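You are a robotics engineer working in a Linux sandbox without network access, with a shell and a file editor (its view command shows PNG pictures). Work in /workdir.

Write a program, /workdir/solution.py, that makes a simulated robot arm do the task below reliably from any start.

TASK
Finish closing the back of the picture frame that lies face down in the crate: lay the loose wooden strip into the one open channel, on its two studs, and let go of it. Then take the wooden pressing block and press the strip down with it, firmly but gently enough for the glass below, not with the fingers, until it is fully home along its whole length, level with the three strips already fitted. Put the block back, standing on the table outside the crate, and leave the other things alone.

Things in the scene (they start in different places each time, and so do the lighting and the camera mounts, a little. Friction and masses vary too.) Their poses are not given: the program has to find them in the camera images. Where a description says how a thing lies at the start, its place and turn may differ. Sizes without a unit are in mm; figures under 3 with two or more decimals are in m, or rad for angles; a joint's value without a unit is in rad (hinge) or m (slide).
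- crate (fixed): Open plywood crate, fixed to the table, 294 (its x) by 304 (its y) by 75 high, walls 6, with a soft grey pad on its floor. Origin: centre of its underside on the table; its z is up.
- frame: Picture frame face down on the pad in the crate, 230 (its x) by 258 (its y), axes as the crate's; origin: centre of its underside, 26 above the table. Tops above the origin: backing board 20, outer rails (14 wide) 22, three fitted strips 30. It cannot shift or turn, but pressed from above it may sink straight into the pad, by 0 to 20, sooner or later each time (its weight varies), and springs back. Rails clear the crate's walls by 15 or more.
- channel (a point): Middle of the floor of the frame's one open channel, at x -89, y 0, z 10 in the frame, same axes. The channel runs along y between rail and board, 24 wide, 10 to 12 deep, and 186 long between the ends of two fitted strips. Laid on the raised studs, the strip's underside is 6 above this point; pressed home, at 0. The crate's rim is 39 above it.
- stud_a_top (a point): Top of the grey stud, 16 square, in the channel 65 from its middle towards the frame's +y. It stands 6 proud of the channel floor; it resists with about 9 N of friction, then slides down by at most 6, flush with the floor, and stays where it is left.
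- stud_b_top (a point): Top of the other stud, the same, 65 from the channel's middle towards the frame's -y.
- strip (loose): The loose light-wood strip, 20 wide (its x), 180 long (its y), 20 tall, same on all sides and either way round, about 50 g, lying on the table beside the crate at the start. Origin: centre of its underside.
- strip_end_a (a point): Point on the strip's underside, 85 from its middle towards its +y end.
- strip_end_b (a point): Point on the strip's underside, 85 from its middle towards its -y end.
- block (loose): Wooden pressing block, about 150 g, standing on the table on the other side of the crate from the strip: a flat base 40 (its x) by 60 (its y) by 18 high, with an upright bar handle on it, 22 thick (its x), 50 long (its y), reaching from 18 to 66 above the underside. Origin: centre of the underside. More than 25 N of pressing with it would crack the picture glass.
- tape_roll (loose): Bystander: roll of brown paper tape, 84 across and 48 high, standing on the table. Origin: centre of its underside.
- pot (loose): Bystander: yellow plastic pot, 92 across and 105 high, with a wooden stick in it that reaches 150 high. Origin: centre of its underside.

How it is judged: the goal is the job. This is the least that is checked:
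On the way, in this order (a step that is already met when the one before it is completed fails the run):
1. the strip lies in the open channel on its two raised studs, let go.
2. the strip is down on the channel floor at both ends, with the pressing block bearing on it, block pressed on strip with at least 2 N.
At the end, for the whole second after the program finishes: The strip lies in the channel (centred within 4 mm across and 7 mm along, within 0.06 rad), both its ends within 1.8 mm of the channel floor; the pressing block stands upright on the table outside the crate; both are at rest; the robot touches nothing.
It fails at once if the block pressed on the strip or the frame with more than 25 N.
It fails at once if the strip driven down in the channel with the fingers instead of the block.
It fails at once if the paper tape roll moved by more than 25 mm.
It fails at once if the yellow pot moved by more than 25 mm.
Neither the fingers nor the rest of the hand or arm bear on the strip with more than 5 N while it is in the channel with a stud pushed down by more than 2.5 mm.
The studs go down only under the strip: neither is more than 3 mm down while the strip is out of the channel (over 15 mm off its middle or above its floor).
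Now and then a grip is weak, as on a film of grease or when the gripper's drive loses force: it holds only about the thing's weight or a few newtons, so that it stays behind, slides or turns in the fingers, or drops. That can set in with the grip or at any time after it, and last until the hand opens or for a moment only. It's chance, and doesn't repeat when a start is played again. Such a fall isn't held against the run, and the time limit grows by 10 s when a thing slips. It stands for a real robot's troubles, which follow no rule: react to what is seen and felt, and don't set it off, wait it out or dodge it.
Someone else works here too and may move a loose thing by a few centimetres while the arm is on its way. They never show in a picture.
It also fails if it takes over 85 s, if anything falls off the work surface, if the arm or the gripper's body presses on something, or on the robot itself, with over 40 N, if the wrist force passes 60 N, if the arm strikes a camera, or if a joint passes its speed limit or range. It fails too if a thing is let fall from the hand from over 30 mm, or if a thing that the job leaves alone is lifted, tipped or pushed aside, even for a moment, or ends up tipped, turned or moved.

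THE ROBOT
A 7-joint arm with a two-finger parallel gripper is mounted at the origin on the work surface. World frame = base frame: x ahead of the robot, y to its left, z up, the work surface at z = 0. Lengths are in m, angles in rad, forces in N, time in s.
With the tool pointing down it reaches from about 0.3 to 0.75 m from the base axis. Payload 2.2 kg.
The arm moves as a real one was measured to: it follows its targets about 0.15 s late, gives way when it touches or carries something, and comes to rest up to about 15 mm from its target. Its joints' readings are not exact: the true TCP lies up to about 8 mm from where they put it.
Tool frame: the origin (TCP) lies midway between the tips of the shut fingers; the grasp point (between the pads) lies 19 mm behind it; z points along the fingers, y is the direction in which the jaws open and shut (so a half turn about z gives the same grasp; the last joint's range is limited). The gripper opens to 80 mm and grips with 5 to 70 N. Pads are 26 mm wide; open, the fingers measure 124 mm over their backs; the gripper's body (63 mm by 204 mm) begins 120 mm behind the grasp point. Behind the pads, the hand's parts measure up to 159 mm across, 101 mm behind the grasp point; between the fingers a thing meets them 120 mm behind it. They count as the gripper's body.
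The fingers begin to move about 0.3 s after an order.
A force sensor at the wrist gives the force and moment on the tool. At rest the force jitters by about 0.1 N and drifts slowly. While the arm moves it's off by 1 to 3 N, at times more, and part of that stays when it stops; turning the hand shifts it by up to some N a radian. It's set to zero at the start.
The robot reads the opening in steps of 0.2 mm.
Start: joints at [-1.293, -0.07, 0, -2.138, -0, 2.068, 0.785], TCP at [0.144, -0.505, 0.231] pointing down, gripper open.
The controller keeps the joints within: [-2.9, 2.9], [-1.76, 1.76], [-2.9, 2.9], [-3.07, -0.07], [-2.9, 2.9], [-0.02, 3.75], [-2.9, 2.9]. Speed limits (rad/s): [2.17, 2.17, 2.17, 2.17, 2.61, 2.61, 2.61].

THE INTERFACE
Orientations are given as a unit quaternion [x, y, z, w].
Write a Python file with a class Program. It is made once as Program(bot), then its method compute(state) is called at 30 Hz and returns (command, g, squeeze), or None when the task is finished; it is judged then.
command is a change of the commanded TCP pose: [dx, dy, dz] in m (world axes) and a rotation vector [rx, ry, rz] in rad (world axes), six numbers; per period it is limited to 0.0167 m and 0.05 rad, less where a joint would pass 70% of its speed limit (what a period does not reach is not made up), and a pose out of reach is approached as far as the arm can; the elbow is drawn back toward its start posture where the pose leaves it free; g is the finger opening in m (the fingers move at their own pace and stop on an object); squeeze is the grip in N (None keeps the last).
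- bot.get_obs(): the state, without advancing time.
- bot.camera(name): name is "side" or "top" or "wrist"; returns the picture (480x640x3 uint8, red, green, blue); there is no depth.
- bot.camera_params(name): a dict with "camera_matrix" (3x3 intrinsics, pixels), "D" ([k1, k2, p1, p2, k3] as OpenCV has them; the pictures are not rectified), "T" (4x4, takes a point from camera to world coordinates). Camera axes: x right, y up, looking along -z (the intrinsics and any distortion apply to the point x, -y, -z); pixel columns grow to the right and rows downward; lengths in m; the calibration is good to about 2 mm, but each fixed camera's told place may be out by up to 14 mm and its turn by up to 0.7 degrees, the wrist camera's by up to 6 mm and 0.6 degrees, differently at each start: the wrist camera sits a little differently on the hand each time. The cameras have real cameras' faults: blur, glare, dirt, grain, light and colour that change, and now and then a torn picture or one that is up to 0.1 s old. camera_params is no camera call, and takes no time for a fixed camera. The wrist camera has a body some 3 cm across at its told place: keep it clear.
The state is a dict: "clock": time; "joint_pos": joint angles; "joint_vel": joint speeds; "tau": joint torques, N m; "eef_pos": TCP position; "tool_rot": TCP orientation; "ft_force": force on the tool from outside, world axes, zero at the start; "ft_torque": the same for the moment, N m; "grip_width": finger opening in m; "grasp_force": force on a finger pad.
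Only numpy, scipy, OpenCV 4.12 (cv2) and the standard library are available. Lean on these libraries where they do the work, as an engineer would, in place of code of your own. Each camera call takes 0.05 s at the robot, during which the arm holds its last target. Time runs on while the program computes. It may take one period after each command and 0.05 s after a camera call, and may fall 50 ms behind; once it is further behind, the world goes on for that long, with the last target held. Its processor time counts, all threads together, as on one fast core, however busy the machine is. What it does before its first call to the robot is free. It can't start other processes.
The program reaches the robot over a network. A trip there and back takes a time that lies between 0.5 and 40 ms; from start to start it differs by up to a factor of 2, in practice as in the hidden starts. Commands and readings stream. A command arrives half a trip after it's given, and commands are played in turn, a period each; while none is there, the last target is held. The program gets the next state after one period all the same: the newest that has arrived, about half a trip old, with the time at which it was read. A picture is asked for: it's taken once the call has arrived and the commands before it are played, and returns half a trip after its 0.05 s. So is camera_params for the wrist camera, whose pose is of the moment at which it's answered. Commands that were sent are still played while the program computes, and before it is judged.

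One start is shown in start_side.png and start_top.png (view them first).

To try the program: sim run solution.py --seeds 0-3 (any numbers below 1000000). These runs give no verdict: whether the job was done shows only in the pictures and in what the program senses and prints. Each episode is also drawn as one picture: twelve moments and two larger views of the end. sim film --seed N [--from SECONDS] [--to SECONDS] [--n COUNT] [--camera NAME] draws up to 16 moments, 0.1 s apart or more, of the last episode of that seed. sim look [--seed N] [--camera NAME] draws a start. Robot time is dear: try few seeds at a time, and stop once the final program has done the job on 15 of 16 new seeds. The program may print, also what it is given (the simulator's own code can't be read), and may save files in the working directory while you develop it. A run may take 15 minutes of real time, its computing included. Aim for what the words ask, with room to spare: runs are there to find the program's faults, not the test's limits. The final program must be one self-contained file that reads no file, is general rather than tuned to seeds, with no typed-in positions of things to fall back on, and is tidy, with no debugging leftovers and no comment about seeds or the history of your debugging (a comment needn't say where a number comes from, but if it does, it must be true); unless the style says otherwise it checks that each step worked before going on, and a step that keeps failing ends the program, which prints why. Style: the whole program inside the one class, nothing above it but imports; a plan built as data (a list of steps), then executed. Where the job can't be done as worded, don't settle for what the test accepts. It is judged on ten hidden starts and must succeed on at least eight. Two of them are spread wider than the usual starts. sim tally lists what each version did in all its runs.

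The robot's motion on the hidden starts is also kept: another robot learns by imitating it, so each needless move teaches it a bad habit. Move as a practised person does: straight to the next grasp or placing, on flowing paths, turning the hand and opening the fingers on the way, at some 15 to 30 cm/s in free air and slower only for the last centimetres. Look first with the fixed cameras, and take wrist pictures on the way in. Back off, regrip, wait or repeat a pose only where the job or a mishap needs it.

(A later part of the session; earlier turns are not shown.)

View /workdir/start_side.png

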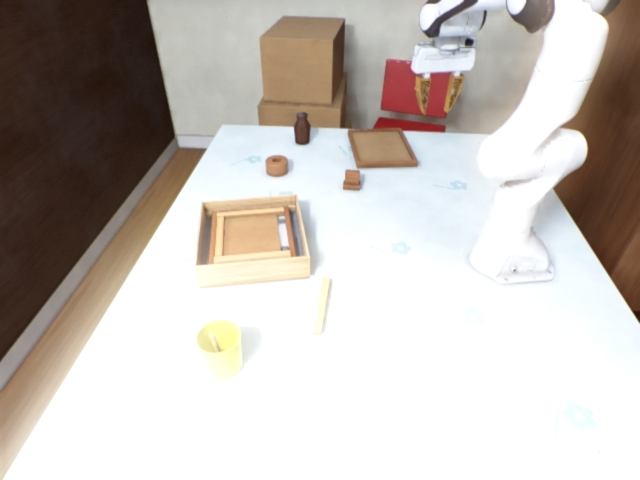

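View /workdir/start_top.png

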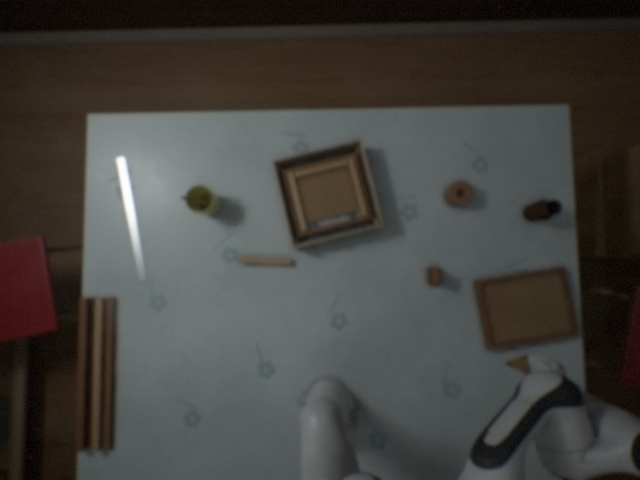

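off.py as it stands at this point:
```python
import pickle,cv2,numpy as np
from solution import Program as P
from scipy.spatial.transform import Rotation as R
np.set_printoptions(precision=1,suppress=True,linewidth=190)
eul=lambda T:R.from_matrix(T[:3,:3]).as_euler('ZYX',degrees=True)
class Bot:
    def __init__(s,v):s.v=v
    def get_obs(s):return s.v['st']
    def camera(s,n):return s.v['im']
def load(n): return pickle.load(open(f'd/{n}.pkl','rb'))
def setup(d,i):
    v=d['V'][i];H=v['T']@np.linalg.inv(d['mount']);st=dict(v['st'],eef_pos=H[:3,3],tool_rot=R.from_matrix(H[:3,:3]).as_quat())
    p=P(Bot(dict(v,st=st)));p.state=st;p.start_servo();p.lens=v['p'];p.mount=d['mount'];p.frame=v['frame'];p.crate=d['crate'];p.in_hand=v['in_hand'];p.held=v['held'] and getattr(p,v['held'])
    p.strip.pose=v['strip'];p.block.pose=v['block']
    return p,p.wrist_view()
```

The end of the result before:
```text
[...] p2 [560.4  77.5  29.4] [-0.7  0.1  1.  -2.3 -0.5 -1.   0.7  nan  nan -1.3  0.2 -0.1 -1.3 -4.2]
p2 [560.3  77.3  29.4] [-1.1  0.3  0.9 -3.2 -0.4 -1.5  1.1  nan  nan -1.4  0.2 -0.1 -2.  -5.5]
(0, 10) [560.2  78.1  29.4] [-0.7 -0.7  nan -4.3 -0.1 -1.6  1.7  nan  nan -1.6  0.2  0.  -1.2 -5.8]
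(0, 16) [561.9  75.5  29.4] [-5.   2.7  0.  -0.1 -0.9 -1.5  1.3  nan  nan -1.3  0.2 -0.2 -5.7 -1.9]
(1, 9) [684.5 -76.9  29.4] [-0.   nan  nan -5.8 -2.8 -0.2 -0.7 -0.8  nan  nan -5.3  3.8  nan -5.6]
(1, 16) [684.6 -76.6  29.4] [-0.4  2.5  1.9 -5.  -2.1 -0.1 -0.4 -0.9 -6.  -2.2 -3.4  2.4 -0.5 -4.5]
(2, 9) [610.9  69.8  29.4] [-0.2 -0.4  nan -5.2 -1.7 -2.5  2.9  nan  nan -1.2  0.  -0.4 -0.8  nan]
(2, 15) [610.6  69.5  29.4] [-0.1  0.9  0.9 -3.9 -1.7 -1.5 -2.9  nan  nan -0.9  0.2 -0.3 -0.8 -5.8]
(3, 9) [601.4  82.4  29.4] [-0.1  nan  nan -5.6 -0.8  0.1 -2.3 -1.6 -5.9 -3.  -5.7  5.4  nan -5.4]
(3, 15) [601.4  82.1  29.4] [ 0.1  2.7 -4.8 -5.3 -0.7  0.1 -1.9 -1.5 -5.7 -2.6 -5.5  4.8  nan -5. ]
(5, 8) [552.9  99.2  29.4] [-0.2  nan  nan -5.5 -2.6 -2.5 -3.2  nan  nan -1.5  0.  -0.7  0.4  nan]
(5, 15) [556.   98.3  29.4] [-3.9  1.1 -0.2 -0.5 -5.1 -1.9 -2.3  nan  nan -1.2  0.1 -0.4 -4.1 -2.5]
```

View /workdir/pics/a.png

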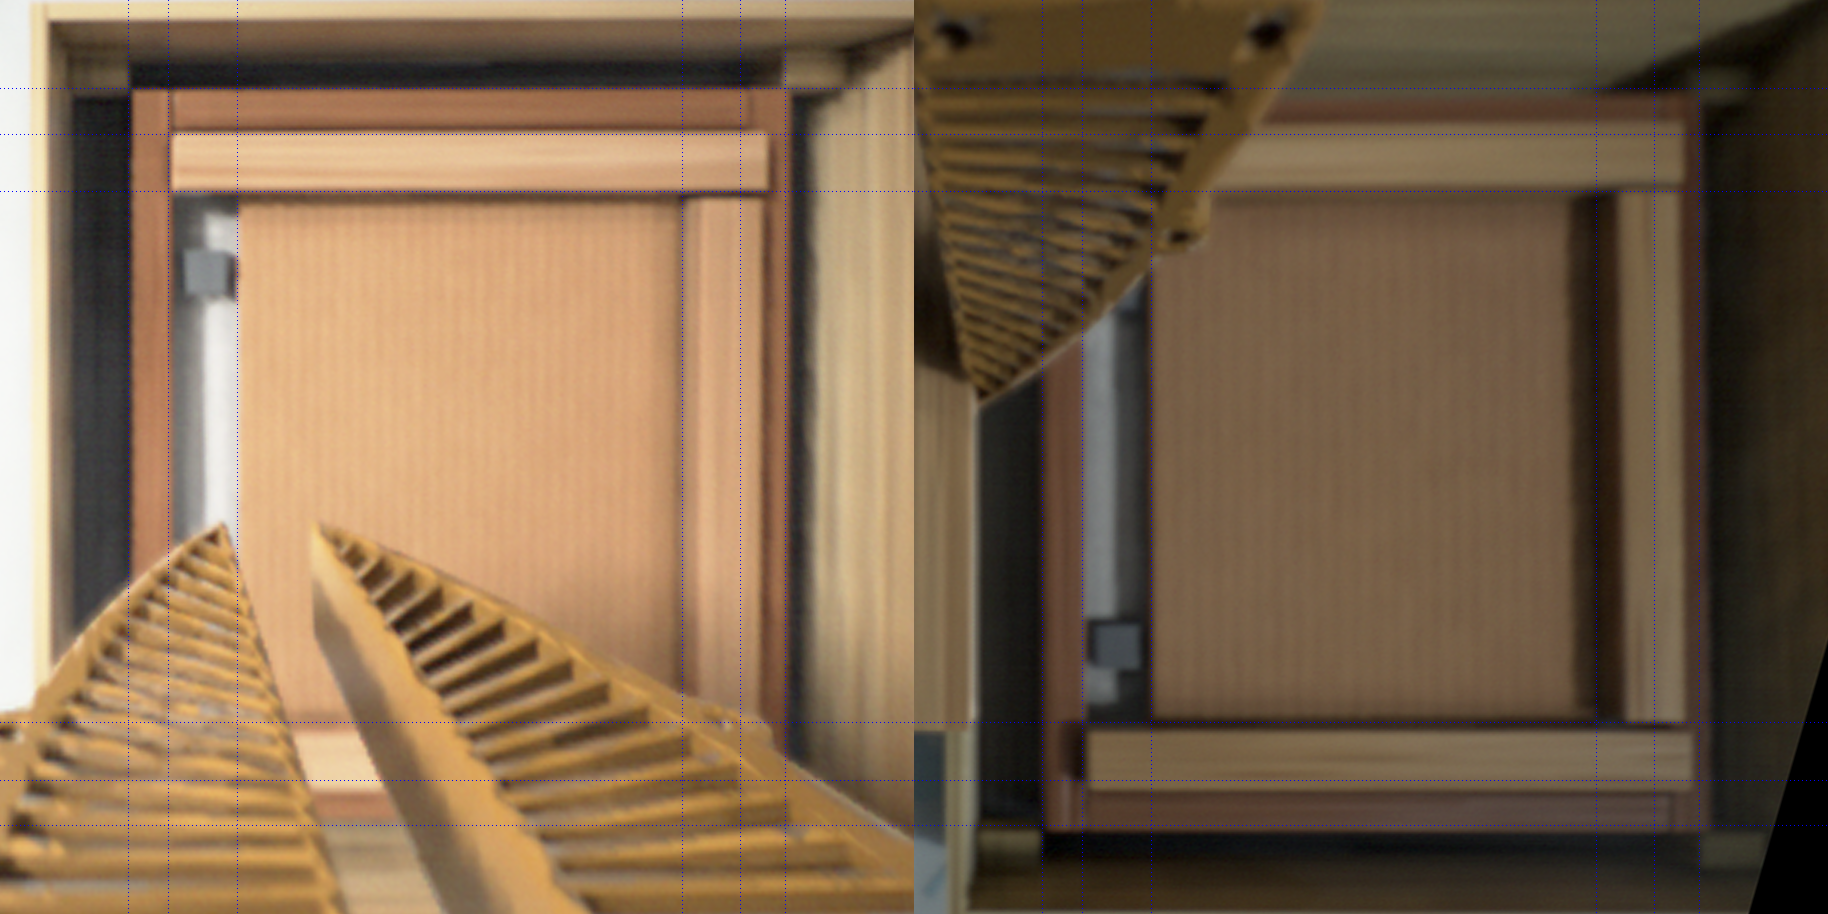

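```bash
cd /workdir; cat > t2.py <<'E'
from off import *
from scipy.optimize import least_squares
S=[]
def add(p,v,F,tag):
    if p.held:
        for b in p.held.shape:p.blank(v,p.apply(v.hand@p.in_hand,p.corners(b)))
    p.frame=F;e=p.frame_edges(v);T=p.slide(v,e,F,.02,[0])
    f=p.fit(v,e,T,(.005,.005,.005,.02,.02,.03),(6,4,3,3));m=f.found&((e.line>2)|(e.line==0)|(p.held is not p.block))
    at=p.project(v,p.apply(f.pose,e.points));n=(p.project(v,p.apply(f.pose,e.points+1e-3*e.along))-at)@[[0,1],[-1,0]]
    n*=(np.sign(((p.project(v,p.apply(f.pose,e.points+1e-3*e.inward))-at)*n).sum(1))/np.linalg.norm(n,axis=1))[:,None]
    S.append((v,p.pose((*f.pose[:2,3],.0294),p.yaw(f.pose)),e.points[m],e.inward[m],e.line[m],(at+n*f.residual[:,None])[m],n[m],tag))
d=load('a0');L,I=load('p2');p=P(None)
for k in(1,3,4):
    H=p.hand(I[k][2]);d['V'].append(dict(d['V'][3],im=I[k][0],st=I[k][2],T=H@d['mount']));add(*setup(d,-1),d['frame'],'p2')
for n in(0,1,2,3,5):
    d=load(f'a{n}')
    for i in [f['id'] for f in d['F'] if f['who']=='spot_frame'][1:]: add(*setup(d,i),d['frame'],(n,i))
grp=np.array([0,1,2,3,4,5,6,7,8,4,5,6,7,8])
def res(x,use):
    g=x[:5]*use*[.01,.01,.02,3,3];o=[x[:14]]
    for k,(v,T,pts,inw,line,uv,n,_) in enumerate(S):
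        y=x[14+6*k:20+6*k];c=(p.apply(T@p.twist(y*[.01,.01,.002,.006,.006,.03]),pts+inw*x[5:14][grp[line],None]*.0005)-v.pose[:3,3])@v.pose[:3,:3];c=c[:,:2]/c[:,2:]
        c=c*(1+g[2]*(c**2).sum(1,keepdims=True))*(1+g[:2])*np.diag(v.matrix)[:2]+v.matrix[:2,2]+g[3:]
        r=((c-uv)*n).sum(1);o+=[np.sign(r)*np.sqrt(np.log1p((r/.5)**2))*.7,y]
    return np.concatenate(o)
for use in([0,0,0,0,0],[1,1,0,0,0],[0,0,1,0,0],[1,1,1,0,0],[1,1,1,1,1]):
    r=least_squares(res,np.zeros(14+6*len(S)),args=(np.array(use),),max_nfev=40);print(use,round(r.cost),r.x[:5]*[1,1,2,3,3],r.x[5:14]*.5)
    Y=r.x[14:].reshape(-1,6);print('  z',Y[:,2]*2,'\n  rx',Y[:,3]*.34,'\n  ry',Y[:,4]*.34)
E
OMP_NUM_THREADS=1 python3 t2.py
```

```text
[0, 0, 0, 0, 0] 282 [0. 0. 0. 0. 0.] [-0.7  0.   0.4 -0.4 -0.9 -0.2  0.3 -1.2 -1.2]
  z [1.9 2.  1.7 2.1 2.2 4.8 3.7 2.4 1.9 4.  3.9 2.9 2.6] 
  rx [ 0.4  0.4  0.4  0.5  0.4 -0.7 -0.7  0.5  0.4 -0.1  0.   0.4  0.3] 
  ry [-0.2 -0.4 -0.5 -0.4 -0.7 -0.1 -0.3 -0.7 -0.5 -0.7 -0.9 -0.6 -0.4]
[1, 1, 0, 0, 0] 272 [ 1.3  0.6 -0.  -0.  -0. ] [-0.2 -0.4  0.6  0.4 -0.9 -0.2  0.3 -0.8 -0.5]
  z [0.1 0.2 0.3 0.7 0.7 3.3 2.  1.  0.3 2.6 2.4 1.5 1. ] 
  rx [ 0.2  0.5  0.5  0.6  0.5 -0.8 -0.8  0.5  0.4 -0.1 -0.   0.4  0.4] 
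  ry [-0.1 -0.3 -0.4 -0.3 -0.6 -0.1 -0.3 -0.6 -0.5 -0.7 -0.9 -0.5 -0.4]
[0, 0, 1, 0, 0] 265 [0.  0.  0.8 0.  0. ] [-0.6 -0.2  0.5 -0.2 -0.7 -0.   0.1 -1.1 -0.8]
  z [-0.4  1.5  0.9  1.3  1.5  4.3  3.2  1.4  1.2  3.5  3.5  2.   1.8] 
  rx [ 0.1  0.2  0.2  0.3  0.2 -0.7 -0.6  0.3  0.2 -0.   0.1  0.1  0.1] 
  ry [-0.5 -0.2 -0.2 -0.1 -0.4  0.  -0.1 -0.5 -0.3 -0.6 -0.7 -0.3 -0.2]
[1, 1, 1, 0, 0] 260 [1.  0.5 0.7 0.  0. ] [-0.2 -0.4  0.6  0.3 -0.7 -0.1  0.2 -0.8 -0.3]
  z [-1.5  0.2 -0.1  0.3  0.4  3.2  2.   0.5  0.1  2.5  2.4  1.   0.7] 
  rx [-0.   0.3  0.3  0.4  0.3 -0.7 -0.7  0.4  0.3 -0.   0.   0.2  0.1] 
  ry [-0.5 -0.2 -0.2 -0.1 -0.4 -0.  -0.2 -0.5 -0.3 -0.6 -0.8 -0.3 -0.2]
[1, 1, 1, 1, 1] 259 [ 1.   0.5  0.7  1.  -0.2] [-0.2 -0.4  0.6  0.3 -0.7 -0.1  0.2 -0.8 -0.3]
  z [-1.7  0.2 -0.1  0.3  0.4  3.3  2.1  0.5  0.1  2.5  2.5  1.   0.8] 
  rx [-0.   0.4  0.3  0.4  0.3 -0.7 -0.7  0.4  0.3 -0.   0.1  0.2  0.2] 
  ry [-0.4 -0.2 -0.2 -0.1 -0.4  0.1 -0.1 -0.5 -0.3 -0.6 -0.7 -0.3 -0.2]
```

```bash
cd /workdir; python3 show.py 3 | grep ' spot '
```

View /workdir/pics/b.png

```bash
cd /workdir; cat > pr.py <<'E'
import sys
from off import *
o=[]
for n in sys.argv[1:]:
    L=load(n)['L'];im=np.full((420,470,3),255,np.uint8)
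    a=np.array([(l[0]['clock'],l[0]['eef_pos'][2]*1e3,l[0]['ft_force'][2]-l[4]) for l in L if l[3] and l[0]['eef_pos'][2]>.055 and l[0]['grip_width']>.0186 and l[5]==0])
    if len(a):
        for f in range(0,26,5):cv2.line(im,(0,400-f*15),(470,400-f*15),(200,)*3)
        for z in range(0,31,5):cv2.line(im,(20+z*15,0),(20+z*15,420),(200,)*3)
        for t,z,f in a: cv2.circle(im,(int(20+(a[0,1]-z)*15),int(400-f*15)),2,(int(255*(t-a[0,0])/np.ptp(a[:,0])),0,int(255-255*(t-a[0,0])/np.ptp(a[:,0]))),-1)
        cv2.putText(im,'%s z0 %.1f T %.1f'%(n,a[0,1],np.ptp(a[:,0])),(30,16),0,.5,(0,0,0))
    o.append(im)
o+=[o[0]*0]*(-len(o)%4);cv2.imwrite('pics/c.png',np.vstack([np.hstack(o[i:i+4]) for i in range(0,len(o),4)]))
E
python3 pr.py a0 a2 a3 a5; python3 - <<'E'
from off import *
for l in load('a4')['L']:
    s=l[0]
    if 6.4<s['clock']<7.6: print('%.2f z %.1f w %.1f g %.1f fz %.1f'%(s['clock'],s['eef_pos'][2]*1e3,s['grip_width']*1e3,s['grasp_force'],s['ft_force'][2]))
E
```

View /workdir/pics/c.png

```text
3 2.2 spot [ 495.5 -362.    -3.1] [-178.3    0.     0. ] 0.45 [nan 0.3 nan nan 0.2 nan]
4 2.7 spot [ 489.5 -268.     3.6] [-178.   -0.    0.] 1.00 [ 0.1 -0.   0.  -0.1  0.  -0.1]
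5 3.5 spot [ 486.8 -269.5    5.5] [-178.   -0.   -0.] 1.00 [-0.3  0.1 -0.5  0.   0.1  0.2]
6 4.5 spot [ 486.1 -268.5    4.8] [-178.   -0.   -0.] 0.99 [-0.3  0.1 -0.8  0.1  0.2  0.2]
11 13.1 spot [504.1 304.2   4.8] [-167.4   -0.    -0. ] 0.73 [-0.2 -0.1  1.6  nan  nan  0.5  0.6  0.5  nan]
12 13.9 spot [502.2 311.    4.8] [-153.2   -0.    -0. ] 0.75 [ 0.7  2.8  0.3  0.  -0.1  0.1  0.4  nan  2.4]
13 15.2 spot [499.5 310.2   4.8] [-154.   -0.    0.] 0.58 [ 0.9  2.3 -0.3  0.4  0.  -0.1  1.5  2.5  nan  2.5]
16 29.7 spot [503.2 309.4   4.8] [-155.4   -0.     0. ] 0.67 [ 0.3  0.5  2.7  0.7  0.1 -0.  -0.3  2.8  2.8]
```

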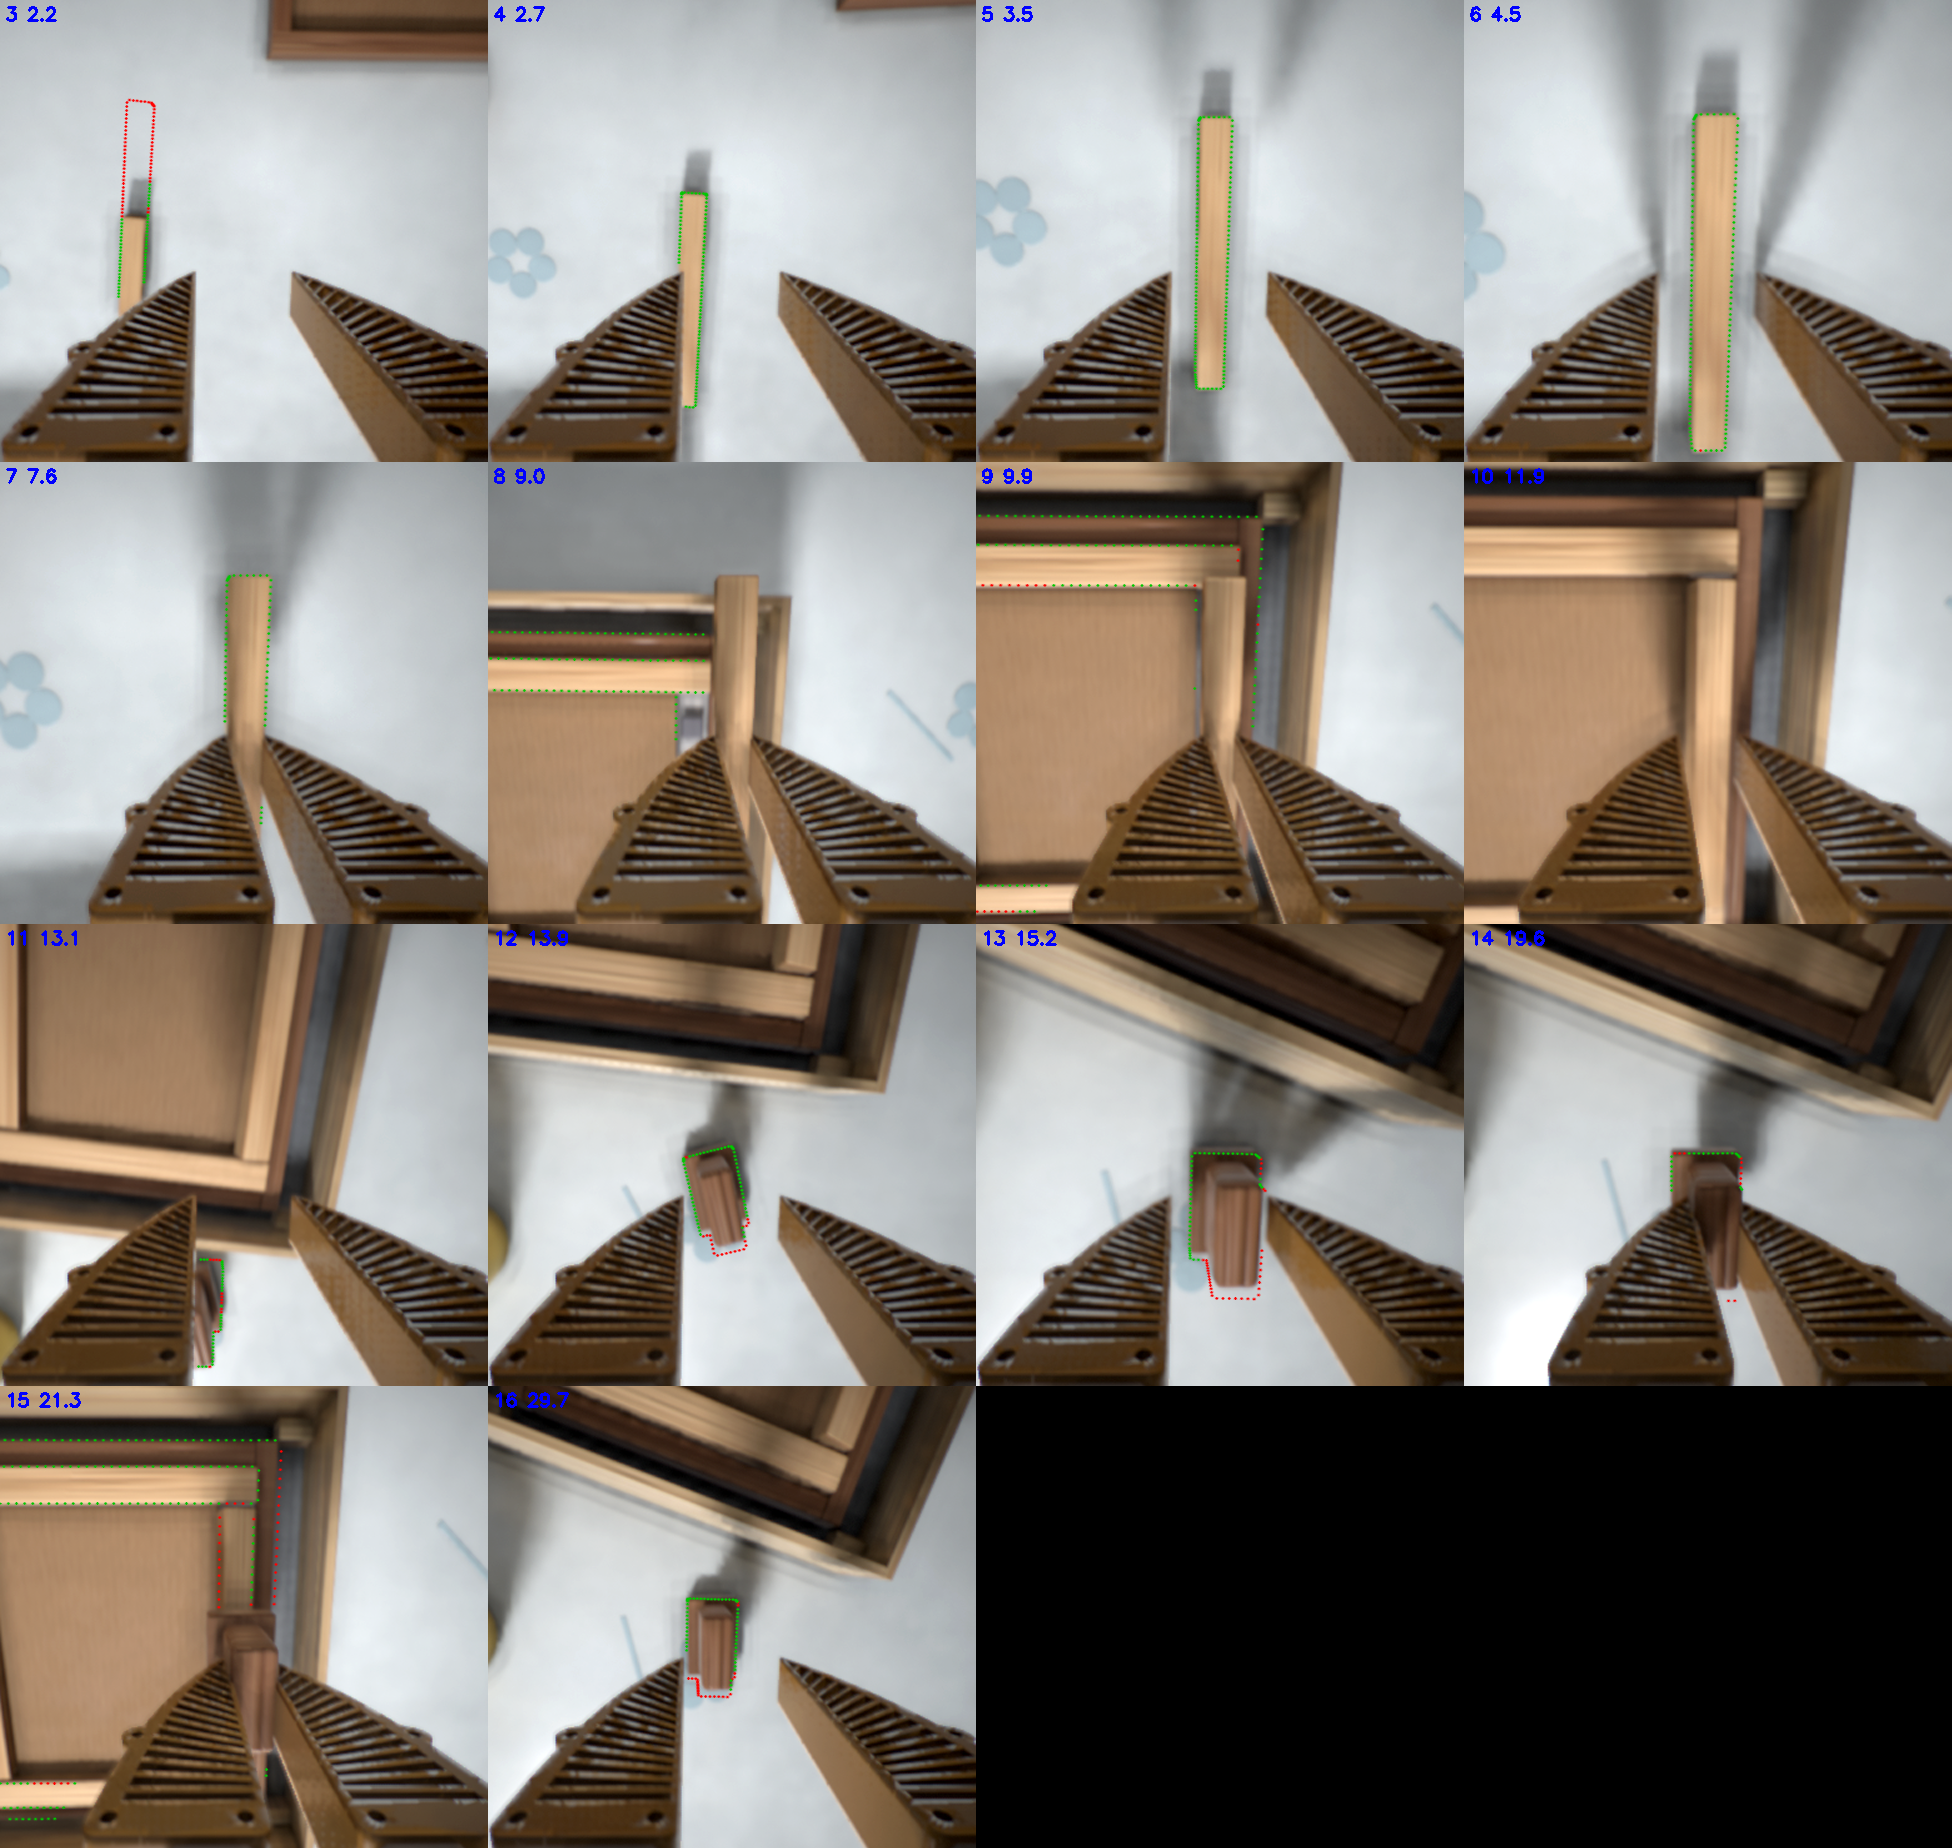

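```text
6.41 z 14.4 w 53.9 g 0.0 fz 0.2
6.44 z 14.4 w 53.9 g 0.0 fz 0.2
6.47 z 14.4 w 52.8 g 0.0 fz -0.1
6.51 z 14.3 w 50.6 g 0.0 fz 0.1
6.54 z 14.3 w 47.8 g 0.0 fz 0.1
6.58 z 14.3 w 44.8 g 0.0 fz 0.1
6.61 z 14.3 w 41.6 g 0.0 fz 0.3
6.64 z 14.3 w 38.2 g 0.0 fz 0.1
6.67 z 14.2 w 35.0 g 0.0 fz 0.2
6.71 z 14.2 w 31.7 g 0.0 fz 0.2
6.74 z 14.2 w 28.3 g 0.0 fz 0.3
6.78 z 14.2 w 25.0 g 0.0 fz -0.0
6.81 z 14.2 w 21.8 g 0.5 fz -0.2
6.84 z 14.2 w 18.4 g 10.2 fz 0.2
6.88 z 14.2 w 17.6 g 35.0 fz 0.1
6.91 z 14.2 w 17.6 g 35.0 fz 0.4
6.94 z 14.2 w 17.6 g 35.0 fz 0.6
6.97 z 14.2 w 17.6 g 35.0 fz 0.5
7.01 z 14.2 w 17.6 g 35.0 fz 0.5
7.04 z 14.2 w 16.5 g 26.2 fz 0.4
7.08 z 14.2 w 18.4 g 8.1 fz 0.4
7.11 z 14.2 w 19.4 g 3.9 fz 0.3
7.14 z 14.2 w 19.4 g 3.3 fz -0.3
7.17 z 14.4 w 19.4 g 3.1 fz -0.5
7.21 z 14.8 w 19.4 g 3.1 fz -0.8
7.24 z 15.7 w 19.4 g 3.1 fz -1.1
7.28 z 17.3 w 19.2 g 3.1 fz -1.0
7.31 z 19.8 w 18.9 g 3.1 fz -1.3
7.34 z 23.3 w 17.3 g 3.0 fz -1.7
7.38 z 28.0 w 10.7 g 0.0 fz -2.3
7.41 z 33.9 w 5.4 g 0.0 fz -2.3
7.44 z 41.1 w 2.7 g 0.0 fz -1.9
7.47 z 49.3 w 1.3 g 0.0 fz -0.3
7.51 z 58.3 w 0.6 g 0.0 fz 0.0
7.54 z 67.8 w 0.5 g 0.0 fz 0.4
7.58 z 77.3 w 0.5 g 0.0 fz 1.4
```

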